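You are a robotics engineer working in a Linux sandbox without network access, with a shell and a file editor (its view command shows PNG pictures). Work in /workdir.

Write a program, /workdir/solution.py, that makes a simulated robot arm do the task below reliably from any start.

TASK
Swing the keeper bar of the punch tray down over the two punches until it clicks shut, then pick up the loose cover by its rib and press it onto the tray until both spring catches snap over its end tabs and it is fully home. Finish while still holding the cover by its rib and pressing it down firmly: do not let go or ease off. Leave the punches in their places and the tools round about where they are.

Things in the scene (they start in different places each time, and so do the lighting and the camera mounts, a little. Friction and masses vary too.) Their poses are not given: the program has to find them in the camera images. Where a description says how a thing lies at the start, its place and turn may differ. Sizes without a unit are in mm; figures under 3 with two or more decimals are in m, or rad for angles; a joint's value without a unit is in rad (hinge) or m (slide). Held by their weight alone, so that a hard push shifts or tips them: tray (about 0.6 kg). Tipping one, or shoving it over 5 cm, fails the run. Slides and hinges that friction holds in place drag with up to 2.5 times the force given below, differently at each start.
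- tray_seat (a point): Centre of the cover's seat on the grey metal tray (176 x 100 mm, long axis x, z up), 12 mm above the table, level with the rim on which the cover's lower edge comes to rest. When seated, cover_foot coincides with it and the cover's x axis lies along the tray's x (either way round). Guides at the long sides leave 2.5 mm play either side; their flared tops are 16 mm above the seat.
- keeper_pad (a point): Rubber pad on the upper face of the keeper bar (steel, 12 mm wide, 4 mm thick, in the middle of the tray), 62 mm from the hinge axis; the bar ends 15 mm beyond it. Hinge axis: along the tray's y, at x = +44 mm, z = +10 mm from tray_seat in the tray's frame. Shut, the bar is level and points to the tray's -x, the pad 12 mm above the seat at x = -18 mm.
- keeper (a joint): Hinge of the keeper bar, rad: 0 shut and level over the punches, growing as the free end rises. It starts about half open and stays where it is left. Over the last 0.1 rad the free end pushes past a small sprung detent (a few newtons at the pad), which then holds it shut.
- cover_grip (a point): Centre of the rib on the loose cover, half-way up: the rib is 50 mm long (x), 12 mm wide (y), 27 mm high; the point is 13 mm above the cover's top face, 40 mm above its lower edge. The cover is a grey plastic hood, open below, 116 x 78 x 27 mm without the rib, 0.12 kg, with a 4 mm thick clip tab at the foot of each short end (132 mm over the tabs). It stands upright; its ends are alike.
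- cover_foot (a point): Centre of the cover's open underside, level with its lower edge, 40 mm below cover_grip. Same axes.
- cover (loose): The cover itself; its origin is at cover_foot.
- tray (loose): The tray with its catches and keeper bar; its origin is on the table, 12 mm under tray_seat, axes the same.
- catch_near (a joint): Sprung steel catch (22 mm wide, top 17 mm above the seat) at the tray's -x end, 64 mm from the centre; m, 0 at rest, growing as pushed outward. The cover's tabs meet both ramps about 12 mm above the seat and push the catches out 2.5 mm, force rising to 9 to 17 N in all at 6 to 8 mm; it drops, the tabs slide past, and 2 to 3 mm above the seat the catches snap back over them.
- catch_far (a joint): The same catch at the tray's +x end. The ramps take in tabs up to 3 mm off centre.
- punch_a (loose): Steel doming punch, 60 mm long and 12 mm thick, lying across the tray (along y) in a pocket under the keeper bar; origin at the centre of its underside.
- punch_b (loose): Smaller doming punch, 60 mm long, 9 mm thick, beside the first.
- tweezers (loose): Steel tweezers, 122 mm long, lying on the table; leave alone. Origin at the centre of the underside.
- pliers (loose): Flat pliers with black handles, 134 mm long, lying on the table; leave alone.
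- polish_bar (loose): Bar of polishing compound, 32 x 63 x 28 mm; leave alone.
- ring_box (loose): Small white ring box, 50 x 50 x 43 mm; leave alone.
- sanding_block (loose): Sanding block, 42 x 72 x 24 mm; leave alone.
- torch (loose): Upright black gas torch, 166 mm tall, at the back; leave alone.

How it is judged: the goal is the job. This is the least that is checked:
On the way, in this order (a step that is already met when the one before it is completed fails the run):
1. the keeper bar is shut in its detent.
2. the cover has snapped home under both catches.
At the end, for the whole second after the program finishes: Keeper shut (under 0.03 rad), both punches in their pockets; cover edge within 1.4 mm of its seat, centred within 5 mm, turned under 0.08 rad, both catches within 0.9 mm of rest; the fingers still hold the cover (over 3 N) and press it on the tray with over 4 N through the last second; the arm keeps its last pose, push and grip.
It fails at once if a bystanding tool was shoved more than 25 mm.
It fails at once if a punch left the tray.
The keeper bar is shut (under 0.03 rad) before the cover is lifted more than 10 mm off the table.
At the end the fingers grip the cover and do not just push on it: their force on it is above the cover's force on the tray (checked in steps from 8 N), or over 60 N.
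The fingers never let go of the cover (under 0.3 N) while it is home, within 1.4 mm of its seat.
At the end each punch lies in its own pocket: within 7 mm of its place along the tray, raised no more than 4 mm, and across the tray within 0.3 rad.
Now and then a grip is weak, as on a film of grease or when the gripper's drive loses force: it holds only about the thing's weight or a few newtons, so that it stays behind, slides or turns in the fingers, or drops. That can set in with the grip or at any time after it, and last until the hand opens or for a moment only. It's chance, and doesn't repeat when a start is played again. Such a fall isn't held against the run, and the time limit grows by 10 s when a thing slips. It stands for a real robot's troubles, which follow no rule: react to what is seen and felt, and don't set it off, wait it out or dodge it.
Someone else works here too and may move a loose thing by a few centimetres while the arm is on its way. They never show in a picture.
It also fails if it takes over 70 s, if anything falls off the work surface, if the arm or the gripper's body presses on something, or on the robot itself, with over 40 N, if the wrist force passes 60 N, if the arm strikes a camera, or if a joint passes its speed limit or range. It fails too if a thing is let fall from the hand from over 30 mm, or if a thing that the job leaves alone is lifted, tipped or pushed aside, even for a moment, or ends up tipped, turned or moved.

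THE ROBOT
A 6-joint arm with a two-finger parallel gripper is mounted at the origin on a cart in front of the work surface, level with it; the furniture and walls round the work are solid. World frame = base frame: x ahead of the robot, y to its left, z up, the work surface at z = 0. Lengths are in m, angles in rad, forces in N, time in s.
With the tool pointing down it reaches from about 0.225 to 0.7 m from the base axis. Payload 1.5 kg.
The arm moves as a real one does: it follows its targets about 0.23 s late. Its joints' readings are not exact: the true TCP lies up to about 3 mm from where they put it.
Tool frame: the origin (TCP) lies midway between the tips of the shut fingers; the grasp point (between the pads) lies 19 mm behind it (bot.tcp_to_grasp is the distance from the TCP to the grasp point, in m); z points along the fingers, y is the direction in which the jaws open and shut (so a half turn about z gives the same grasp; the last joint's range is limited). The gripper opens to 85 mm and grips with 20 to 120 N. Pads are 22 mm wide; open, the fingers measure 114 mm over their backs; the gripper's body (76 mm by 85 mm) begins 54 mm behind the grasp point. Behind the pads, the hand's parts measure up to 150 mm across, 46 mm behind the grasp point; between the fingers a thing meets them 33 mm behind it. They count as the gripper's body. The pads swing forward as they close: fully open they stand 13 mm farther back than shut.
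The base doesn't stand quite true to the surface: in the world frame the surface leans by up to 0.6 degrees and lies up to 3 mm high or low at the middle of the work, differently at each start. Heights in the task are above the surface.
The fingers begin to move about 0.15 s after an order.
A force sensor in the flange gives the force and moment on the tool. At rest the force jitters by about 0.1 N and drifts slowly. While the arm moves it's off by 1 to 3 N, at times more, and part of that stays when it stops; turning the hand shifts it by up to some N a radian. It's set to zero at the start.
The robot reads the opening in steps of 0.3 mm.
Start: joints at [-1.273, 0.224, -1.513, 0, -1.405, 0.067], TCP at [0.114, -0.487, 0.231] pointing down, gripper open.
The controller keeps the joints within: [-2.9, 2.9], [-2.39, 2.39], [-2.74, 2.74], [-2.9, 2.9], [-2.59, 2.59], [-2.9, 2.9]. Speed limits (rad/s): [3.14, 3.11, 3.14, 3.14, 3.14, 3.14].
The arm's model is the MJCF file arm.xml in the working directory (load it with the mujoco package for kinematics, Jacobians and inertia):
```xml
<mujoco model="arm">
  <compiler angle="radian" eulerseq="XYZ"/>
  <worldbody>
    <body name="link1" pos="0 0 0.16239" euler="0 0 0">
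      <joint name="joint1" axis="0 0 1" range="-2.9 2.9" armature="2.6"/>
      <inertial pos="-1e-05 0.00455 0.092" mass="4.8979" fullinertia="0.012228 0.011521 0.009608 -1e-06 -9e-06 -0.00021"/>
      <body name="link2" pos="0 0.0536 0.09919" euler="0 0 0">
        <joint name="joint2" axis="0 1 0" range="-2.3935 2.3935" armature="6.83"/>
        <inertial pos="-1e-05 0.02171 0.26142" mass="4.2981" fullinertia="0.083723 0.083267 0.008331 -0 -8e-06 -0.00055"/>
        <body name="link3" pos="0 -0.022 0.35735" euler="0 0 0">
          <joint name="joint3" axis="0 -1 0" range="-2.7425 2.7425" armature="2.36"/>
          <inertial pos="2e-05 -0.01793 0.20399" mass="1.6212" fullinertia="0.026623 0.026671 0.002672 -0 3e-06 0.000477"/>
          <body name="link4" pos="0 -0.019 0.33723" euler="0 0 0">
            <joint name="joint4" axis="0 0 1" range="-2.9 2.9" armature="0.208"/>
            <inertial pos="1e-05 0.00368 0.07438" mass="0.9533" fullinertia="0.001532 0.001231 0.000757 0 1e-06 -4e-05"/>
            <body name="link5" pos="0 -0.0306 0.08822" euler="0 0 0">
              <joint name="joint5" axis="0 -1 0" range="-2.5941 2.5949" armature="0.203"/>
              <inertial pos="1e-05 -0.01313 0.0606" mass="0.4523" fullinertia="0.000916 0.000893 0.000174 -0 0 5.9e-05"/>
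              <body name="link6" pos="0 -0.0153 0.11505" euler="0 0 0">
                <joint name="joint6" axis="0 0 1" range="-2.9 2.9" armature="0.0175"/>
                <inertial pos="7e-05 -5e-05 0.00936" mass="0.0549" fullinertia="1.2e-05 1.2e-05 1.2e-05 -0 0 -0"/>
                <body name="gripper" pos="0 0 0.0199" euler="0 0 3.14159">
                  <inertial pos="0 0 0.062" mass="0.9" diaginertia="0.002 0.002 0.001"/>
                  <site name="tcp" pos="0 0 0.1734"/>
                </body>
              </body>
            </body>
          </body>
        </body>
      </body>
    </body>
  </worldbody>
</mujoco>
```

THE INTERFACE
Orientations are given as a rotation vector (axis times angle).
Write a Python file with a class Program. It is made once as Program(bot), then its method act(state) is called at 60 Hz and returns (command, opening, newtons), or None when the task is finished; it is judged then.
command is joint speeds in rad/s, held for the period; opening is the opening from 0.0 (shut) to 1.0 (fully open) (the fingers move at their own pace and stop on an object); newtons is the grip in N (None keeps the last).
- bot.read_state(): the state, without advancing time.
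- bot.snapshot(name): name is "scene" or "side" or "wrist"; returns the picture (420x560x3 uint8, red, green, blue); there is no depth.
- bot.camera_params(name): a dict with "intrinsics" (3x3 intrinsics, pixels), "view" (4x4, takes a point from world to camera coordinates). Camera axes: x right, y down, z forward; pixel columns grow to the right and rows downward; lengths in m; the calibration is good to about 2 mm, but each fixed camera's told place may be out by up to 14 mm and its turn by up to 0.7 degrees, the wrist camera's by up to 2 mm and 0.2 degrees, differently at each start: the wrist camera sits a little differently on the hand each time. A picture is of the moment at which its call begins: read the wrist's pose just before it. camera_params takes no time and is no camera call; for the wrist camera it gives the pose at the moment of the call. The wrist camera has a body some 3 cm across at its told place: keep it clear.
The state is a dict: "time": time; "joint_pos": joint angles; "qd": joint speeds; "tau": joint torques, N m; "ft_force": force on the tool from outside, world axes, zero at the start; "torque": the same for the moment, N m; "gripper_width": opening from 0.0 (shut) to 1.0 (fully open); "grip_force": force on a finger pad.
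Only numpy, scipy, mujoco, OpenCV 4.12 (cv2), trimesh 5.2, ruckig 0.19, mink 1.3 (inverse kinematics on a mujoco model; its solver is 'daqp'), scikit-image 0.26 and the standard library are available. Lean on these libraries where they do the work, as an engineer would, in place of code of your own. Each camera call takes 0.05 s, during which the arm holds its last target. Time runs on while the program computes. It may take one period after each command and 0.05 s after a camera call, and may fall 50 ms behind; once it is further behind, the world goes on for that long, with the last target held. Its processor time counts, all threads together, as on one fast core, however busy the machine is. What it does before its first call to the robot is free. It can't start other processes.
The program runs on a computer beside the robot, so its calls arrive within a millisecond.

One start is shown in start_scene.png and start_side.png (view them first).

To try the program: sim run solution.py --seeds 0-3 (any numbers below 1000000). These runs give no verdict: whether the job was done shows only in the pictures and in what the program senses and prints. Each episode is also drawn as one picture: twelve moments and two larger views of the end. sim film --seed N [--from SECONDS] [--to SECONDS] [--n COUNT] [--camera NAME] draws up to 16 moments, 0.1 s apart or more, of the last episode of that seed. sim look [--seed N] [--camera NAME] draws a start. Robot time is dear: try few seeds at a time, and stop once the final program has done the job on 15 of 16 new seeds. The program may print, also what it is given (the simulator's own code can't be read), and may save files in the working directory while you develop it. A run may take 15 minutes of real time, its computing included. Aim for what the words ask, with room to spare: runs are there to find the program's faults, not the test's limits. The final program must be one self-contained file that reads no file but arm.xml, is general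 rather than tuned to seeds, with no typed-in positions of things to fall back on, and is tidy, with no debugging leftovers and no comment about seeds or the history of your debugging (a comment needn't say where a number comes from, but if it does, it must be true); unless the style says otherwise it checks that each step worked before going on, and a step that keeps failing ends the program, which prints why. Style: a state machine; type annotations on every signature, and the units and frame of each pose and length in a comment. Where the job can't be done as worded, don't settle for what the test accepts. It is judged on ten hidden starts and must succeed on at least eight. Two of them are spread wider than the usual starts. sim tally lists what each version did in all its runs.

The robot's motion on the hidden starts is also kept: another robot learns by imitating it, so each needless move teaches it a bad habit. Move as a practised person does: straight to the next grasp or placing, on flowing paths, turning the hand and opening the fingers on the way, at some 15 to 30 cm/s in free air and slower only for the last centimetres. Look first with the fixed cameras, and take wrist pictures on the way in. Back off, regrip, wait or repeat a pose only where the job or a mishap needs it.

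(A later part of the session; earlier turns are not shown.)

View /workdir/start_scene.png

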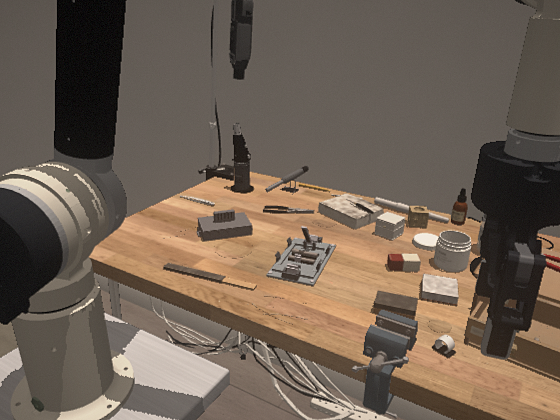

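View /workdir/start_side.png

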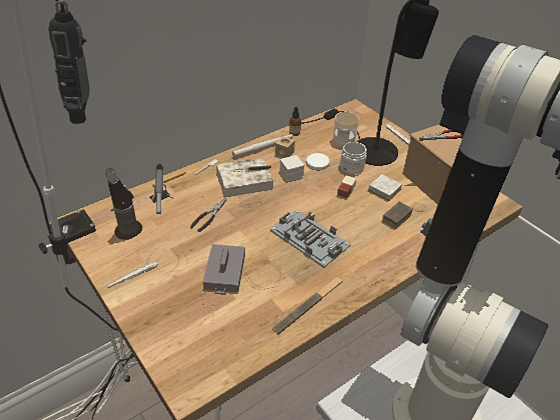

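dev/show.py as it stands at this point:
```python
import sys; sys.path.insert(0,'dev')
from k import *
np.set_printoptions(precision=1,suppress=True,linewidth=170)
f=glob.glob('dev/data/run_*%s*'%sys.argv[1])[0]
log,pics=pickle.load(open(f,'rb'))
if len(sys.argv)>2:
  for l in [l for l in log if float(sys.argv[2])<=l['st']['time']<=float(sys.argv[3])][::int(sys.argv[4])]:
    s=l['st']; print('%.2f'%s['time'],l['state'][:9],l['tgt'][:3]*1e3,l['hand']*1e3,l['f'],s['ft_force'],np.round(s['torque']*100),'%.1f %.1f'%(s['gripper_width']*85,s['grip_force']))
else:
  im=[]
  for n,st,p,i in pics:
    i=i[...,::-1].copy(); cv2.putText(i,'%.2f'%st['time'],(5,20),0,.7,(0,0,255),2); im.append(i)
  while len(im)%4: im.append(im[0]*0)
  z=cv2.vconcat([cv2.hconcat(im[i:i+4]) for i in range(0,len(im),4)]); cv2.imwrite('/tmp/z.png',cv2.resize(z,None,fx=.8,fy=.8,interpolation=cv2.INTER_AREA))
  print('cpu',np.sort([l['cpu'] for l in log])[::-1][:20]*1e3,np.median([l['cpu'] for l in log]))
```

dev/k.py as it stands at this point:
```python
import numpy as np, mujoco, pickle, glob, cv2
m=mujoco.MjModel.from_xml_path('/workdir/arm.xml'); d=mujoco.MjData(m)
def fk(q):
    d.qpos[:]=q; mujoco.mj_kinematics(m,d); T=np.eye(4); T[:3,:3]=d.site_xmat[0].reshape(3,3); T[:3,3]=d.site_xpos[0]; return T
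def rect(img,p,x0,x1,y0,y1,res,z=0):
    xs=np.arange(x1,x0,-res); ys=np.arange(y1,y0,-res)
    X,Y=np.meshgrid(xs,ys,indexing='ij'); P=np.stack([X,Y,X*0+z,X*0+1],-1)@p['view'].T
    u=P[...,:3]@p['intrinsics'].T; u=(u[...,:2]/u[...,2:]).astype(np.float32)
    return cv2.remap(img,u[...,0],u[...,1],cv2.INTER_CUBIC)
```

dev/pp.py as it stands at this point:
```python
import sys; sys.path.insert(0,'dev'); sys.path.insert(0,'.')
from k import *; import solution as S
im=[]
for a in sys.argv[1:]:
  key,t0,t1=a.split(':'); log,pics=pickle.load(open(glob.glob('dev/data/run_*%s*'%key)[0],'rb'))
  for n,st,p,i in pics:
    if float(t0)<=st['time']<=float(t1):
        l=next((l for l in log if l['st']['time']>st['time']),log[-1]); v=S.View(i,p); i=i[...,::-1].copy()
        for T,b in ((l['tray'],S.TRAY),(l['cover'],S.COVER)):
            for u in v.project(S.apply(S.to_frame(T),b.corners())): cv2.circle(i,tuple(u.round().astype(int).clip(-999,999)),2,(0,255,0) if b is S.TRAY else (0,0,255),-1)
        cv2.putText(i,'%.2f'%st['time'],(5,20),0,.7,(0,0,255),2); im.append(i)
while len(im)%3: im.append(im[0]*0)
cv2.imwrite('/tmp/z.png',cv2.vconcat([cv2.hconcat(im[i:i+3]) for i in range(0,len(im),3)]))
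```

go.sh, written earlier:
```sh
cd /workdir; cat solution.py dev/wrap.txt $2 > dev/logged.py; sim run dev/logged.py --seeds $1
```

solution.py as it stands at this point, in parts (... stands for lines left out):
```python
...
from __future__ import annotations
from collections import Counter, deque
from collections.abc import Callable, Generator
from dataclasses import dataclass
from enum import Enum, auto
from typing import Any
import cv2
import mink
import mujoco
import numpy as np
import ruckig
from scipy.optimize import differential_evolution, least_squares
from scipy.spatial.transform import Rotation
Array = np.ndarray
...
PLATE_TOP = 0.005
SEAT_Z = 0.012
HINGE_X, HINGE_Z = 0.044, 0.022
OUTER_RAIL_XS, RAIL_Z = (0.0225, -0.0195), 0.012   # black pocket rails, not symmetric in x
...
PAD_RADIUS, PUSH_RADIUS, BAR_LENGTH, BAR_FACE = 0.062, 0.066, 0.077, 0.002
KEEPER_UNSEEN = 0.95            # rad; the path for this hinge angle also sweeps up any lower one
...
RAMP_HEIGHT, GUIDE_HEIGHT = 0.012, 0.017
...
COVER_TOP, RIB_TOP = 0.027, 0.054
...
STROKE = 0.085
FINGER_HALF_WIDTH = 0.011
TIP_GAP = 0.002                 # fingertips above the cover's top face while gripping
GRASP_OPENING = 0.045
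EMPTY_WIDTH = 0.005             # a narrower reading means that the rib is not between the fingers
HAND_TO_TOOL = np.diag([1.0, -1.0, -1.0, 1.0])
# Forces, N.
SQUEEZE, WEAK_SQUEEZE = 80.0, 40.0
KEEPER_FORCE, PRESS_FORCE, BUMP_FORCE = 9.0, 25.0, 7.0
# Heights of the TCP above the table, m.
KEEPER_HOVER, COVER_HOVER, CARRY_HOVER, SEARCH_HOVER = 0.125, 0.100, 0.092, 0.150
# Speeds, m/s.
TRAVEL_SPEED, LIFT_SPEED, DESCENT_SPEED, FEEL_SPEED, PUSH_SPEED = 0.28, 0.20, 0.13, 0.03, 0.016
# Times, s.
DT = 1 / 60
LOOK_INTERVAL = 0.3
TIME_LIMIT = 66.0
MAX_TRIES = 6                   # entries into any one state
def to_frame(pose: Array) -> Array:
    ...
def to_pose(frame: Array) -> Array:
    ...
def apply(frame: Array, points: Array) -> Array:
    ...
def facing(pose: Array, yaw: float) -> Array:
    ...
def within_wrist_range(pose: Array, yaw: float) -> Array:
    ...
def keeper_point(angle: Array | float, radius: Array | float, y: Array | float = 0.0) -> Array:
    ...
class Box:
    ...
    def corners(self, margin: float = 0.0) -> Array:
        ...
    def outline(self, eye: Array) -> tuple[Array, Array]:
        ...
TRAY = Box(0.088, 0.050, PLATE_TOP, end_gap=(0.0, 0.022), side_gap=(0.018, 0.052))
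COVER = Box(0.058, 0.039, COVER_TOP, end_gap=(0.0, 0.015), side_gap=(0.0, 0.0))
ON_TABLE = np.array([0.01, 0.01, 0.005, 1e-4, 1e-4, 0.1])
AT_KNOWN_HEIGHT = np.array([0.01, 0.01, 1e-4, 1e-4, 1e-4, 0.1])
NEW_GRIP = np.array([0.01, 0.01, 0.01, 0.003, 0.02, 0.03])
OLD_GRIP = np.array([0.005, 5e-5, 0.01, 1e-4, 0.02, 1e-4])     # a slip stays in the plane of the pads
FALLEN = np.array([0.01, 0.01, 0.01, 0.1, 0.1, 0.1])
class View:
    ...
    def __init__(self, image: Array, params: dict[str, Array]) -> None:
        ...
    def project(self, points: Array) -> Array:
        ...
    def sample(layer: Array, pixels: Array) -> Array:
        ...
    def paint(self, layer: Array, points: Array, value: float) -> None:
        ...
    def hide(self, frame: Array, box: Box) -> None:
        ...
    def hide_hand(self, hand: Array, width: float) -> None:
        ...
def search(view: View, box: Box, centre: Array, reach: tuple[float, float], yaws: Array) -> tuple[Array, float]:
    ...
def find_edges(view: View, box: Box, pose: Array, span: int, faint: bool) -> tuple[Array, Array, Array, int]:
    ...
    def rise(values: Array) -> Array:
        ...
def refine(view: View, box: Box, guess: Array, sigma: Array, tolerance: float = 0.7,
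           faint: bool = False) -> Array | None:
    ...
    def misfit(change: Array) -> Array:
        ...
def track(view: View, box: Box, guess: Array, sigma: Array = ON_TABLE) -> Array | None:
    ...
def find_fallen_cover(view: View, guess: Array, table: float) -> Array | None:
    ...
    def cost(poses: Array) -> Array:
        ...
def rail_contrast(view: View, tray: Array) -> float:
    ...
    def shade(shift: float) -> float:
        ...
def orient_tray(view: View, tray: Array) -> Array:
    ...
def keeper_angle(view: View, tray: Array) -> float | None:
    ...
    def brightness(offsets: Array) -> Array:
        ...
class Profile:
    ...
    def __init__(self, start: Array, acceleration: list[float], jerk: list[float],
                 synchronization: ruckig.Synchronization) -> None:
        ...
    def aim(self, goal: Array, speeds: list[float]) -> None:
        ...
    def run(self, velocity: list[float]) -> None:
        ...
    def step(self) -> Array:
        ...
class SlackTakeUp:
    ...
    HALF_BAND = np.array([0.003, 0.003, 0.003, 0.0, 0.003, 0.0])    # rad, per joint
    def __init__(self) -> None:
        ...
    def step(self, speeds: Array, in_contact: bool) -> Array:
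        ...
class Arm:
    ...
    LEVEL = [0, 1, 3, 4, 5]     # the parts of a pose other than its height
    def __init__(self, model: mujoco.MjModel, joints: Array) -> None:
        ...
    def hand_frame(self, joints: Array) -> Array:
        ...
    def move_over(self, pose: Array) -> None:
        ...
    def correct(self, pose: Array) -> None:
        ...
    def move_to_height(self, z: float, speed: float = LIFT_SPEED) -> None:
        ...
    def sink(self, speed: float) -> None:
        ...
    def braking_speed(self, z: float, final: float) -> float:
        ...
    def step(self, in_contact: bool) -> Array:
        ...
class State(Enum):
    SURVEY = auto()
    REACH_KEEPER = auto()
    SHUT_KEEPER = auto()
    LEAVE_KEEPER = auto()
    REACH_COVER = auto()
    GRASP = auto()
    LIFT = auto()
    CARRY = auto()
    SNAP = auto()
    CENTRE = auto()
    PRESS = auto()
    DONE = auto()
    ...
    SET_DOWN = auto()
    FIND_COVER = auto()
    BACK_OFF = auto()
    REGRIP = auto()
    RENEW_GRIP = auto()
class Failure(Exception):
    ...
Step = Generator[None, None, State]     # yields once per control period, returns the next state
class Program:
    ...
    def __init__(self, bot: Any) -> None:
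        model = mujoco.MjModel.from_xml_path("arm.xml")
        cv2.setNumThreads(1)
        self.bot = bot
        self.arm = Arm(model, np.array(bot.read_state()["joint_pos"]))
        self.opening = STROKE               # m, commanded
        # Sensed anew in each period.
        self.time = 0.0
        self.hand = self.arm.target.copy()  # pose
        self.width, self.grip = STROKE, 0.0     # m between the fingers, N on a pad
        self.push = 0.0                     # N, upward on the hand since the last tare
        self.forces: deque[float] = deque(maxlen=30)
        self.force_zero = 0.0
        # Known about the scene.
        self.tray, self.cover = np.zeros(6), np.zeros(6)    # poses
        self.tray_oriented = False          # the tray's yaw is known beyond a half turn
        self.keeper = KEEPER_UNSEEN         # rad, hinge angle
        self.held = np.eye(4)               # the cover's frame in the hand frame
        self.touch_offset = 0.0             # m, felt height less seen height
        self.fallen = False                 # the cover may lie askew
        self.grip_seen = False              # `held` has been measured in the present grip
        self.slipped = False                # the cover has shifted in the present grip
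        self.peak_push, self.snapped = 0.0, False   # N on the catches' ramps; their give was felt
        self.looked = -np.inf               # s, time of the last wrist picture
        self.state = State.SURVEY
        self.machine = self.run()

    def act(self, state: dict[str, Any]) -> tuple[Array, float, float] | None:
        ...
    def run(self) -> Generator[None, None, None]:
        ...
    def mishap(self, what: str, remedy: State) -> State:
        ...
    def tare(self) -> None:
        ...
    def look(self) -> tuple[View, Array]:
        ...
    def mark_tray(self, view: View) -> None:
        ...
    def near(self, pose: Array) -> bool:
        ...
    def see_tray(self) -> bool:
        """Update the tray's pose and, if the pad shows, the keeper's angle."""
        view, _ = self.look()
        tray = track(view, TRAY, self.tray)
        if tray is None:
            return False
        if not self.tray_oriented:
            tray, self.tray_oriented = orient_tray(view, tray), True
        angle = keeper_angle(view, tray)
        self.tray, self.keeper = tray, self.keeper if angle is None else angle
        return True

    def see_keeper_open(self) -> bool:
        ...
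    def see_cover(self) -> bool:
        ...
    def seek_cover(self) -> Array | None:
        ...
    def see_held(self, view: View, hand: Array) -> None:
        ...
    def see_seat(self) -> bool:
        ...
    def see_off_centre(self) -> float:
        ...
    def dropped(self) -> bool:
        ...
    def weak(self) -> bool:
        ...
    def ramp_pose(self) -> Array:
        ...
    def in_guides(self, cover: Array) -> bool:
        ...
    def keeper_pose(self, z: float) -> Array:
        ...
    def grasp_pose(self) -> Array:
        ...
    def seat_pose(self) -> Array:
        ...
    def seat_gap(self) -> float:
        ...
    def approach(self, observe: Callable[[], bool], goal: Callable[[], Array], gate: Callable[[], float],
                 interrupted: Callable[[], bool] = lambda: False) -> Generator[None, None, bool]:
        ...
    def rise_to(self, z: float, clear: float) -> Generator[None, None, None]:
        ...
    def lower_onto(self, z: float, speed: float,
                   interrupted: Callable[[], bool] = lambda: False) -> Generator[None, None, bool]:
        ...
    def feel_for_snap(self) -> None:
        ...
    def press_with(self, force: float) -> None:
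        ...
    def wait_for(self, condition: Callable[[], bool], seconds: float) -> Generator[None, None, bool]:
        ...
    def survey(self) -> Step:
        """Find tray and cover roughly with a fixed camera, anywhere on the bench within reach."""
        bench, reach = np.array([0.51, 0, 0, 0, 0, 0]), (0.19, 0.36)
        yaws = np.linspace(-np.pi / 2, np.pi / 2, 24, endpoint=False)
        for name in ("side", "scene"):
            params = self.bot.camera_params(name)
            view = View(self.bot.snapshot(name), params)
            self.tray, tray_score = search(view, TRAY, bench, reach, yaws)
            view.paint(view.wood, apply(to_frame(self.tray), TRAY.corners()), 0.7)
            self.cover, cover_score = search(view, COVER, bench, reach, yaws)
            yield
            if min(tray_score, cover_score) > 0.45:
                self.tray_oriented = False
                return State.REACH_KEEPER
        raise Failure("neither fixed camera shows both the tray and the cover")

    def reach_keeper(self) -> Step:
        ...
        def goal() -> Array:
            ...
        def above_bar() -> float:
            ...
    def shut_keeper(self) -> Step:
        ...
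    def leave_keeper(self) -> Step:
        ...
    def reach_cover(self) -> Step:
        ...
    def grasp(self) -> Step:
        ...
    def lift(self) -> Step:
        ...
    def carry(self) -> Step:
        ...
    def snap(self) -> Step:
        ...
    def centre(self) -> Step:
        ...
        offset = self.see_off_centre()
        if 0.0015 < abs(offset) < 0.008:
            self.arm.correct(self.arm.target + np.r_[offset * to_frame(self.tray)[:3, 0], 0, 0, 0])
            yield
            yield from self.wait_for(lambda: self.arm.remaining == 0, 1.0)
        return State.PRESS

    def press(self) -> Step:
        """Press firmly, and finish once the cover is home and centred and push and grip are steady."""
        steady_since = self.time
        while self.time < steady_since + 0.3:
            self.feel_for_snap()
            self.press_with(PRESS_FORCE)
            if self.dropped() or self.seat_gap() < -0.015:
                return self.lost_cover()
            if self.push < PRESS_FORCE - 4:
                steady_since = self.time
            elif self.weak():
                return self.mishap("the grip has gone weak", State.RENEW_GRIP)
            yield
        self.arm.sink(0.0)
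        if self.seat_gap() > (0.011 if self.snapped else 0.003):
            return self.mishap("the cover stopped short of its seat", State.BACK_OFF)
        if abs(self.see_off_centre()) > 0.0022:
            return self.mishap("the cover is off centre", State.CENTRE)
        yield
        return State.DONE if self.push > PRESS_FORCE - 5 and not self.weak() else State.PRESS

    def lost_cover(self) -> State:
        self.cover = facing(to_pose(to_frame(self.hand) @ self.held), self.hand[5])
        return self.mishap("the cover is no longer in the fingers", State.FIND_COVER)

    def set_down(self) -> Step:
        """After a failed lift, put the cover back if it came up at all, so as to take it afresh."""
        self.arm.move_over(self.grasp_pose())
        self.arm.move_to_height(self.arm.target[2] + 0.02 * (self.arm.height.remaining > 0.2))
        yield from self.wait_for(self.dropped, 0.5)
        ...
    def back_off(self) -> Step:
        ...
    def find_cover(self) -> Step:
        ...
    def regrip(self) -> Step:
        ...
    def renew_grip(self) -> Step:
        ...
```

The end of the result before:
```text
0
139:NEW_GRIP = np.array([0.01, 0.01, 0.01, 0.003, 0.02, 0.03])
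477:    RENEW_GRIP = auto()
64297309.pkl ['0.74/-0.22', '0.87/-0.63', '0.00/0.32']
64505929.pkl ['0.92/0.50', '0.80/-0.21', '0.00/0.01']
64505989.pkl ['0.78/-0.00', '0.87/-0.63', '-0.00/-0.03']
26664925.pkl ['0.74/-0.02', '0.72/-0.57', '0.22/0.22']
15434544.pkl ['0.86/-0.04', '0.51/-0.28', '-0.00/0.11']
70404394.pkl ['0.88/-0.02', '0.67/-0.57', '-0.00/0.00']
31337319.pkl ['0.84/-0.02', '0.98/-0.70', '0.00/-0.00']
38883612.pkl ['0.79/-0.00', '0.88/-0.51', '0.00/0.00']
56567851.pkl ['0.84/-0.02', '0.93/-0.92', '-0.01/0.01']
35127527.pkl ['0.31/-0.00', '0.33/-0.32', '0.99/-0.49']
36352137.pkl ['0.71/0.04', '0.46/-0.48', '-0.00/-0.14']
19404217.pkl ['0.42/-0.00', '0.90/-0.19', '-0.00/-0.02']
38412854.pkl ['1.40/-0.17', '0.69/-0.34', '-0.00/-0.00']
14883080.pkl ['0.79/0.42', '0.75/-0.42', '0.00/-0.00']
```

```bash
cd /workdir; python - <<'E'
exec(open('dev/ed.py').read())
rep('''        if not self.tray_oriented:
            tray, self.tray_oriented = orient_tray(view, tray), True
        angle''','''        tray = orient_tray(view, tray)
        if abs(tray[5] - self.tray[5]) > np.pi / 2:
            self.keeper = KEEPER_UNSEEN
        angle''')
rep("        self.tray_oriented = False          # the tray's yaw is known beyond a half turn\n","")
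rep("                self.tray_oriented = False\n","")
save()
E
cat > dev/x_weak.txt <<'E'
_Q=Program
class Program(_Q):
    _on=False; _done=()
    def _pre(s,st):
        if s.state.name in('CARRY','PRESS') and s.state.name not in s._done and not s._on: s._on=True; s._done+=(s.state.name,); print('  FAKE WEAK',s.time)
        if s._on and st['gripper_width']*85>16: s._on=False
        return dict(st,grip_force=min(st['grip_force'],6.)) if s._on else st
    def _post(s,c): return (c[0],c[1],20.) if s._on else c
E
sh dev/go.sh 3 dev/x_drop.txt; sh dev/go.sh 13 dev/x_weak.txt
```

```text
seed 3: ran (24.95 s, 0.17 s of it while the program computed)
  peaks (forces smoothed over 0.04 s; joint_speed as a share of its limit): {'wrist_N': 41.13, 'joint_speed': 0.51}; upsets: ['cover was moved 25 mm at 1.7 s']
  printed:
      survey 537.0 210.0 261.8 | 456.0 -78.0 1439.9
      3.10 keeper True 529.9 216.2 0.0 271.0 0.68
      3.80 keeper True 530.7 215.3 0.5 267.9 0.68
      6.37 cover False 456.0 -78.0 0.5 0.0 0.0 1439.9
      6.68 cover True 438.6 -52.0 0.5 -0.0 0.0 1466.5
      7.32 cover True 438.1 -51.8 -1.6 -0.0 -0.0 1466.1
      8.63 held -0.7 -1.4 -27.6 -0.4 -5.7 -0.3
      9.62 seat True 530.7 215.3 0.5 267.9
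      10.03 seat True 530.7 215.3 0.9 270.0
      INJECT 10.0333
    10.3 s: the cover is no longer in the fingers; going to FIND_COVER.
      11.42 cover True 530.7 215.3 24.9 0.0 0.0 270.0
      12.07 cover True 530.7 215.3 24.9 0.0 0.0 270.0
    14.3 s: the cover stopped short of its seat; going to BACK_OFF.
      15.00 seat True 531.1 223.0 0.8 275.0
      15.37 seat True 532.7 225.5 0.8 278.8
    16.7 s: the cover stopped short of its seat; going to BACK_OFF.
      17.30 held 4.3 -1.2 -41.1 0.5 -62.7 -6.4
      17.30 seat True 534.8 232.4 0.8 294.3
      17.62 seat True 534.8 235.3 0.8 297.4
      18.13 seat True 533.4 238.4 0.6 347.6
    18.5 s: the grip is not firm enough to press with; going to REGRIP.
    20.7 s: the cover stopped short of its seat; going to BACK_OFF.
      21.32 held -1.1 -1.6 -33.6 0.9 106.8 -3.7
      21.32 seat True 536.6 235.3 0.9 365.5
      21.78 seat True 536.6 235.3 0.8 365.0
    22.3 s: the grip is not firm enough to press with; going to REGRIP.
    Gave up in SNAP: this step has been tried 6 times.
      FINAL cover in tray -0.0 -0.0 23.8 0.0 0.0 1.3 snapped False peak 1.2 24795044.pkl
    SURVEY 0.0, REACH_KEEPER 0.1, SHUT_KEEPER 3.8, LEAVE_KEEPER 4.9, REACH_COVER 5.6, GRASP 7.8, LIFT 8.2, CARRY 8.7, SNAP 10.0, FIND_COVER 10.3, REACH_COVER 11.3, GRASP 13.2, SNAP 13.6, PRESS 14.0, BACK_OFF 14.3, CARRY 15.0, SNAP 15.4, PRESS 16.4, BACK_OFF 16.7, CARRY 17.3, SNAP 18.1, REGRIP 18.5, GRASP 19.6, SNAP 19.9, PRESS 20.4, BACK_OFF 20.7, CARRY 21.3, SNAP 21.8, REGRIP 22.3, GRASP 23.3, SNAP 23.6
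      touch -1.7 gap 12.0 grip 81 xyerr -0.0 0.0
seed 3 drawn, picture: /workdir/pics/film_19_3.png
1 run
seed 13: ran (15.9 s)
  peaks (forces smoothed over 0.04 s; joint_speed as a share of its limit): {'wrist_N': 28.86, 'joint_speed': 0.5}; upsets: ['cover was moved 32 mm at 5.8 s']
  printed:
      survey 480.0 147.0 0.0 | 552.0 -234.0 -1570.8
      2.80 keeper True 486.8 149.6 2.9 40.8 0.58
      3.47 keeper True 487.9 148.9 3.2 40.4 0.58
      6.28 cover False 552.0 -234.0 3.2 -0.0 -0.0 1570.8
      6.58 cover False 552.0 -234.0 3.2 -0.0 -0.0 1570.8
      6.90 cover True 551.4 -266.1 1.9 0.0 0.0 1625.0
      7.60 cover True 551.0 -265.7 2.2 -0.0 -0.0 1625.6
      8.92 held -0.5 -2.1 -28.9 2.7 -6.5 -0.3
      FAKE WEAK 8.9833
      10.37 seat True 487.9 148.9 3.2 40.4
      10.80 seat True 488.0 148.9 3.2 40.0
    11.2 s: the grip is not firm enough to press with; going to REGRIP.
      13.03 seat True 492.0 149.1 3.1 39.0
      13.03 off 4.0 F 12
      FAKE WEAK 13.4
    13.4 s: the grip has gone weak; going to RENEW_GRIP.
      14.48 seat True 492.0 149.1 3.1 36.8
      14.48 off 0.9 F 23
    Done after 14.6 s: the cover is home, pressed with 23 N.
      FINAL cover in tray -0.8 0.6 10.4 -1.1 -0.4 4.3 snapped True peak 29.6 17424317.pkl
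    SURVEY 0.0, REACH_KEEPER 0.1, SHUT_KEEPER 3.5, LEAVE_KEEPER 4.5, REACH_COVER 5.2, GRASP 8.1, LIFT 8.5, CARRY 9.0, SNAP 10.8, REGRIP 11.2, GRASP 11.7, SNAP 11.9, CENTRE 12.7, PRESS 13.4, RENEW_GRIP 13.4, PRESS 13.9, DONE 14.6
      touch -1.3 gap -1.6 grip 83 xyerr -0.9 0.6
seed 13 drawn, picture: /workdir/pics/film_20_13.png
1 run
```

```bash
cd /workdir; python dev/show.py 24795044 12.9 14.9 6 | cut -c1-150; python dev/show.py 17424317 11.1 14.6 6 | cut -c1-150; sim film --seed 3 --from 9.9 --to 15.4 --n 12 --camera wrist
```

```bash
cd /workdir; python - <<'E'
import sys; sys.path.insert(0,'dev')
from k import *
log,pics=pickle.load(open(glob.glob('dev/data/run_*24795044*')[0],'rb'))
im=[cv2.resize(p[3][40:330,170:400,::-1],None,fx=2.2,fy=2.2,interpolation=cv2.INTER_CUBIC) for p in pics if 10.5<p[1]['time']<15.1]
cv2.imwrite('/tmp/z.png',cv2.hconcat(im[:4]))
E
```

View /tmp/z.png

```text
12.90 REACH_COV [530.3 216.7  61.5] [530.7 216.8  68.2  -0.5  -1.3 270.7] [0.] [-2.5  0.2 -0.5] [ 0.  3. -0.] 45.1 0.0
13.00 REACH_COV [530.3 216.7  58.5] [530.7 216.9  65.5  -0.5  -1.4 270.7] [0.2] [-2.9 -0.1 -0.4] [-2.  4. -1.] 45.1 0.0
13.10 REACH_COV [530.3 216.7  55.5] [530.8 216.9  62.7  -0.5  -1.5 270.7] [0.4] [-3.1 -0.4 -0.1] [-0.  3. -1.] 45.1 0.0
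13.20 GRASP [530.3 216.7  52.7] [530.8 216.9  59.8  -0.5  -1.5 270.8] [0.4] [-3.1 -0.2 -0. ] [-1.  4. -0.] 45.1 0.0
13.30 GRASP [530.3 216.7  52.1] [530.8 216.9  56.9  -0.5  -1.5 270.8] [0.5] [-3.4 -0.7 -0.2] [1. 3. 0.] 45.1 0.0
13.40 GRASP [530.3 216.7  52.1] [530.7 216.9  54.5  -0.5  -1.1 270.7] [0.5] [-3.  -0.5 -0. ] [-1.  4.  1.] 39.0 0.0
13.50 GRASP [530.3 216.7  52.1] [530.7 216.9  53.3  -0.5  -1.1 270.8] [0.3] [-2.7 -0.  -0.4] [ 1.  3. -0.] 24.2 0.0
13.60 SNAP [530.3 216.7  52.1] [530.9 217.   53.3  -0.5  -1.7 270.8] [3.4] [-3.5 -0.5  5.7] [-8. 21. -2.] 10.0 61.8
13.70 SNAP [530.3 216.7  51.1] [530.9 217.   53.3  -0.5  -1.8 270.8] [14.9] [-4.2  0.2 14.3] [10. 35. -1.] 9.4 80.5
13.80 SNAP [530.3 216.7  49.8] [530.9 217.   53.3  -0.5  -1.7 270.8] [14.7] [-4.6  0.1 14.1] [10. 36. -0.] 9.4 80.5
13.90 SNAP [530.3 216.7  48.6] [530.9 217.   53.3  -0.5  -1.8 270.8] [15.9] [-6.4 -0.5 15.5] [-4. 71. -1.] 9.4 80.6
14.00 SNAP [530.3 216.7  47.5] [530.9 217.   53.3  -0.4  -1.8 270.8] [19.5] [-9.2 -1.3 20.6] [-22. 118.  -1.] 9.4 81.2
14.10 PRESS [530.3 216.7  47.2] [530.9 217.   53.2  -0.5  -1.7 270.8] [29.9] [-11.   -1.6  30. ] [-27. 155.  -3.] 9.4 82.4
14.20 PRESS [530.3 216.7  47.2] [531.  217.   53.2  -0.5  -1.7 270.9] [35.8] [-13.5  -2.2  35.3] [-44. 203.  -2.] 9.4 83.2
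14.30 PRESS [530.3 216.7  47.2] [531.  217.   53.2  -0.5  -1.7 270.8] [38.2] [-13.8  -2.7  37.7] [-45. 210.  -3.] 9.4 83.5
14.40 BACK_OFF [530.3 216.7  47.7] [531.2 217.1  53.2  -0.4  -2.6 270.9] [38.5] [-13.1  -3.8  37.8] [-64. 199.  -2.] 9.4 83.7
14.50 BACK_OFF [530.3 216.7  54.1] [531.3 217.1  53.2  -0.4  -2.7 270.9] [39.4] [-14.3  -4.2  38.9] [-76. 223.  -1.] 9.4 83.8
14.60 BACK_OFF [530.3 216.7  68.7] [531.3 217.1  53.2  -0.4  -2.7 270.9] [39.5] [-14.7  -4.2  38.9] [-75. 223.  -1.] 9.4 83.8
14.70 BACK_OFF [530.3 216.7  84. ] [531.  217.   53.4  -0.3  -2.5 270.7] [2.8] [-2.9  0.1 -2. ] [3. 2. 0.] 9.4 78.6
14.80 BACK_OFF [530.3 216.7  91.9] [527.1 215.1  58.   -2.4   9.5 270.7] [-6.3] [-3.  -1.2 -7.5] [-13.  45.  -1.] 9.4 78.7
14.90 BACK_OFF [530.3 216.7  92.9] [526.7 215.   71.4  -2.7  11.6 270.7] [-5.6] [-5.2 -1.6 -6.4] [-14.  58.  -2.] 9.4 78.8
11.10 SNAP [488.4 151.   56.2] [490.8 148.3  70.4   1.7  -5.1  48.7] [-0.1] [ 2.9 -3.8 -0.9] [ 1. -0. 13.] 10.3 79.3
11.20 SNAP [488.4 151.   54.7] [489.1 149.4  62.    0.3  -0.6  43.2] [-1.6] [ 3.8 -4.1 -1.8] [ 1.  2. 13.] 10.3 79.3
11.30 REGRIP [488.4 151.   53.6] [488.7 150.2  58.1   0.1   0.1  41.2] [-0.2] [ 3.1 -3.6 -0.3] [ 0.  0. 12.] 10.3 79.3
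11.40 REGRIP [488.4 151.   55.9] [488.8 150.7  56.1   0.3  -0.5  40.5] [-0.7] [ 2.7 -4.1 -0.7] [ 0.  8. 12.] 10.3 79.3
11.50 REGRIP [488.4 151.   56.6] [488.7 150.9  55.9   0.2  -0.4  40.4] [0.] [ 2.7 -4.1  0.3] [ 1.  1. 12.] 23.6 0.0
11.60 REGRIP [488.  151.   56.4] [488.6 151.1  55.9   0.2  -0.4  40.3] [1.2] [ 2.7 -4.3  0.5] [ 0. -1. 13.] 30.0 0.0
11.70 GRASP [487.9 151.   54.9] [488.6 151.2  55.9   0.2  -0.3  40.2] [1.] [ 2.7 -4.5  0.2] [ 1.  0. 13.] 30.0 0.0
11.80 GRASP [487.9 151.   54.9] [488.6 151.2  55.9   0.2  -0.3  40.1] [1.2] [ 2.4 -4.6  0.4] [ 0.  1. 14.] 30.0 0.0
11.90 GRASP [487.9 151.   54.9] [488.5 151.2  55.9   0.1  -0.2  40.1] [1.2] [ 3.1 -4.5  0.5] [-1. -0. 14.] 16.6 0.0
12.00 SNAP [487.9 151.   54.4] [488.5 151.2  55.5   0.2  -1.1  40.3] [5.] [ 2.4 -3.8  4.5] [ 9. 10. 15.] 10.3 79.4
12.10 SNAP [487.9 151.   52.8] [488.6 151.2  55.4   0.3  -1.5  40.2] [5.7] [ 2.5 -4.3  5. ] [ 0.  8. 15.] 10.3 79.5
12.20 SNAP [487.9 151.   51.2] [488.7 151.2  55.2   0.5  -2.2  40.2] [6.4] [ 2.4 -4.5  5.6] [-7. 11. 13.] 10.3 79.7
12.30 SNAP [487.9 151.   49.6] [488.9 151.3  54.9   0.9  -3.3  40.2] [7.1] [ 1.6 -5.2  6.1] [-13.  16.  13.] 10.3 79.7
12.40 SNAP [487.9 151.   48. ] [489.1 151.4  54.2   1.2  -4.2  40.2] [8.3] [ 1.2 -4.3  7.9] [-4. 27. 11.] 10.3 79.8
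12.50 SNAP [487.9 151.   46.4] [489.2 151.4  52.9   1.3  -4.4  40.2] [8.] [ 1.2 -4.2  6.7] [-2. 18. 13.] 10.3 79.9
12.60 SNAP [487.9 151.   44.8] [489.1 151.4  51.3   1.2  -4.2  40.3] [8.9] [-0.1 -4.   8.3] [-0. 20. 14.] 10.3 79.9
12.70 CENTRE [487.9 151.   43.3] [488.7 151.3  49.5   1.   -3.3  40.2] [3.4] [ 1.3 -4.   2.5] [ 4. 36. 13.] 10.3 79.5
12.80 CENTRE [487.9 151.   43.1] [488.1 151.   46.7   0.4  -1.5  40.2] [-2.1] [ 1.2 -3.6 -3.1] [ 2. 33. 13.] 10.3 78.5
12.90 CENTRE [487.9 151.   43.1] [488.4 151.   45.2  -0.1  -1.9  40.3] [8.8] [ 3.7 -4.9  8.5] [ 9. 44. 16.] 10.3 80.1
13.00 CENTRE [487.9 151.   43.1] [488.5 151.   45.1  -0.1  -2.1  40.4] [11.5] [ 3.1 -5.3 10.6] [ 1. 62. 18.] 10.3 80.3
13.15 CENTRE [488.3 151.2  43.1] [488.6 151.   45.   -0.1  -2.2  40.4] [12.7] [ 2.7 -6.  11.7] [-2. 74. 18.] 10.3 80.5
13.25 CENTRE [490.5 151.2  43.1] [488.6 151.   45.   -0.1  -2.2  40.4] [13.6] [ 2.5 -6.3 13.1] [-7. 69. 19.] 10.3 80.7
13.35 CENTRE [491.9 151.2  43.1] [488.7 150.9  44.8  -0.7  -2.1  40.7] [26.7] [ 0.9 -5.3 27.8] [ 25. 116.  16.] 10.3 82.8
13.45 RENEW_GRI [491.9 151.2  43.1] [489.5 151.2  44.8  -0.5  -2.5  40.7] [29.2] [-3.4 -6.8 28.3] [ -6. 193.  13.] 10.3 83.0
13.55 RENEW_GRI [491.9 151.2  43.1] [490.6 151.6  44.8  -0.2  -3.4  40.7] [29.3] [-3.4 -6.9 28.6] [ -7. 197.  14.] 10.3 83.1
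13.65 RENEW_GRI [491.9 151.2  42.8] [490.2 151.5  43.   -1.   -0.7  40.7] [0.5] [ 2.6 -4.4 -0.9] [-0.  4. 12.] 21.2 0.0
13.75 RENEW_GRI [491.9 151.2  41.9] [489.7 151.3  41.7  -1.9   1.7  41. ] [1.2] [ 3.  -4.   0.2] [-0.  2. 12.] 26.0 0.0
13.85 RENEW_GRI [491.9 151.2  41.2] [490.  151.5  41.6  -1.7   1.3  41.9] [8.] [ 3.  -1.2  7.3] [47. 12. 13.] 20.3 3.7
13.95 PRESS [491.9 151.2  40.6] [490.8 151.7  42.   -1.1  -0.6  42. ] [17.4] [-1.4 -5.4 12.3] [ 3. 66. 13.] 10.6 81.6
14.05 PRESS [491.9 151.2  40.1] [490.9 151.7  41.9  -1.2  -0.6  42. ] [18.6] [-1.  -4.9 19.2] [12. 75. 12.] 10.6 82.2
14.15 PRESS [491.9 151.2  39.9] [491.  151.8  41.9  -1.2  -0.6  42. ] [20.7] [-1.5 -5.1 19.4] [ 3. 87. 12.] 10.6 82.5
14.25 PRESS [491.9 151.2  39.8] [491.2 151.8  41.9  -1.1  -0.7  42. ] [22.4] [-2.2 -5.9 21.6] [-8. 99. 14.] 10.6 82.7
14.35 PRESS [491.9 151.2  39.7] [491.4 151.9  41.9  -1.1  -0.9  42. ] [23.] [-2.5 -6.1 22.3] [-10. 103.  13.] 10.6 82.9
14.45 PRESS [491.9 151.2  39.6] [491.5 151.9  41.9  -1.1  -1.   42.1] [23.5] [-2.3 -6.  22.5] [-11. 104.  12.] 10.6 82.9
picture: /workdir/pics/part_1_3.png
```

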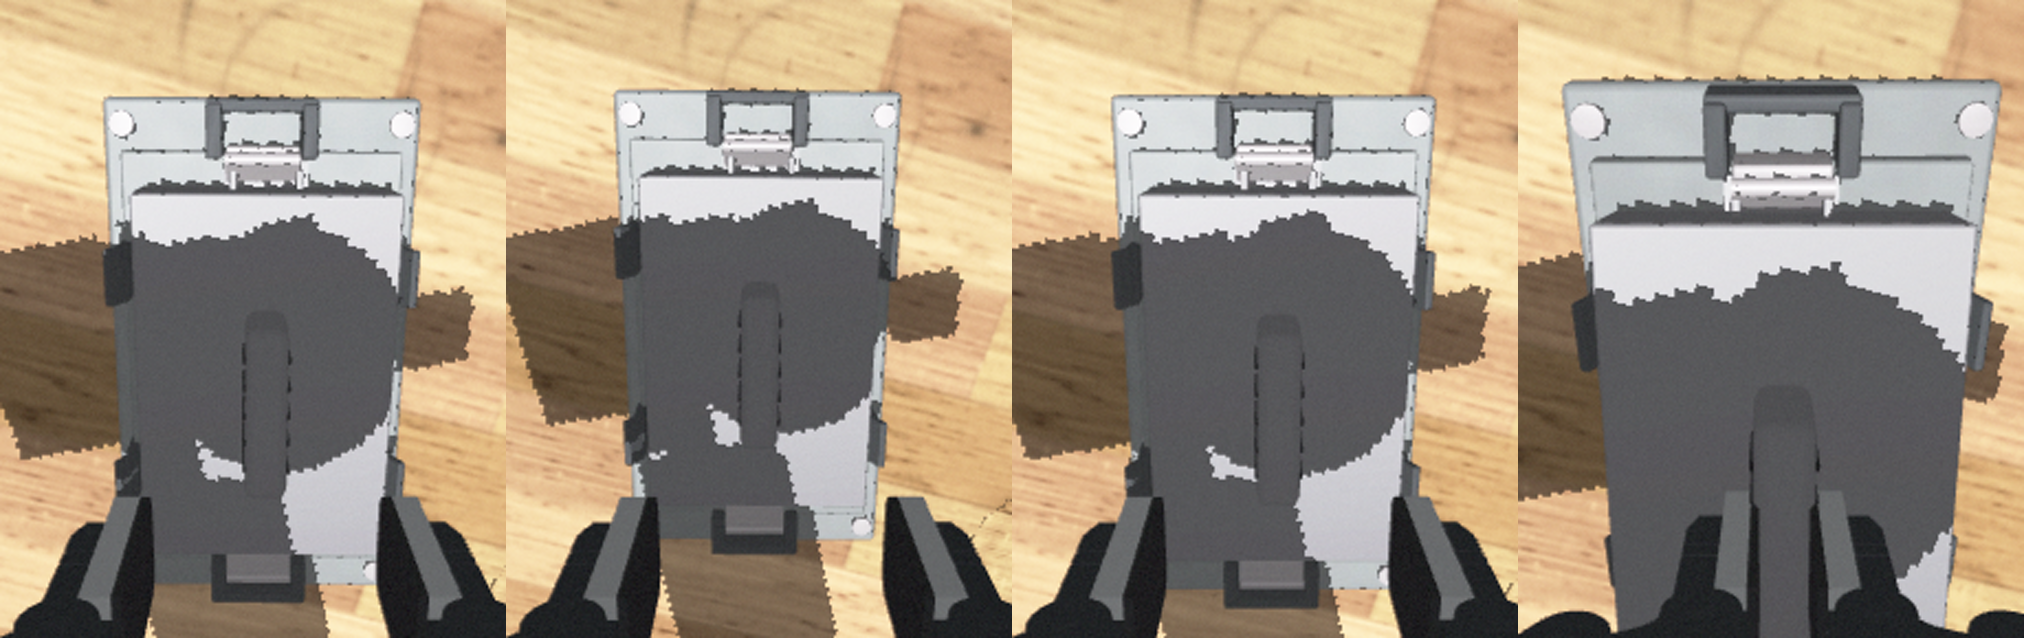

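```bash
cd /workdir; python - <<'E'
exec(open('dev/ed.py').read())
block("    def press(self)","    def lost_cover(",'''    def press(self) -> Step:
        """Press firmly, and finish once the cover is home and centred and push and grip are steady."""
        steady_since = self.time
        while self.time < steady_since + 0.3:
            self.feel_for_snap()
            self.press_with(PRESS_FORCE)
            if self.dropped() or self.seat_gap() < -0.015:
                return self.lost_cover()
            if self.push < PRESS_FORCE - 4:
                steady_since = self.time
            yield
        self.arm.sink(0.0)
        # The ramps cannot bear this push, so below them a hard stop is the seat. The gap that is
        # left then only shows how far the cover sits lower in the fingers than was thought.
        below_ramps = self.snapped or self.in_guides(self.cover)
        if self.seat_gap() > (RAMP_HEIGHT + 0.002 if below_ramps else 0.003):
            return self.mishap("the cover stopped short of its seat", State.BACK_OFF)
        if self.grip < FAILED_SQUEEZE:
            return self.mishap("the grip has failed and only the fingertips press", State.RENEW_GRIP)
        if abs(self.see_off_centre()) > 0.0022:
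            return self.mishap("the cover is off centre", State.CENTRE)
        yield
        return State.DONE if self.push > PRESS_FORCE - 5 and self.grip > FAILED_SQUEEZE else State.PRESS

''')
rep("SQUEEZE, WEAK_SQUEEZE = 80.0, 40.0\n","SQUEEZE, WEAK_SQUEEZE = 80.0, 40.0\nFAILED_SQUEEZE = 12.0           # too little for the pads' friction to bear the final push\n")
save()
E
python dev/pp.py 17424317:6:7.7
```

View /tmp/z.png

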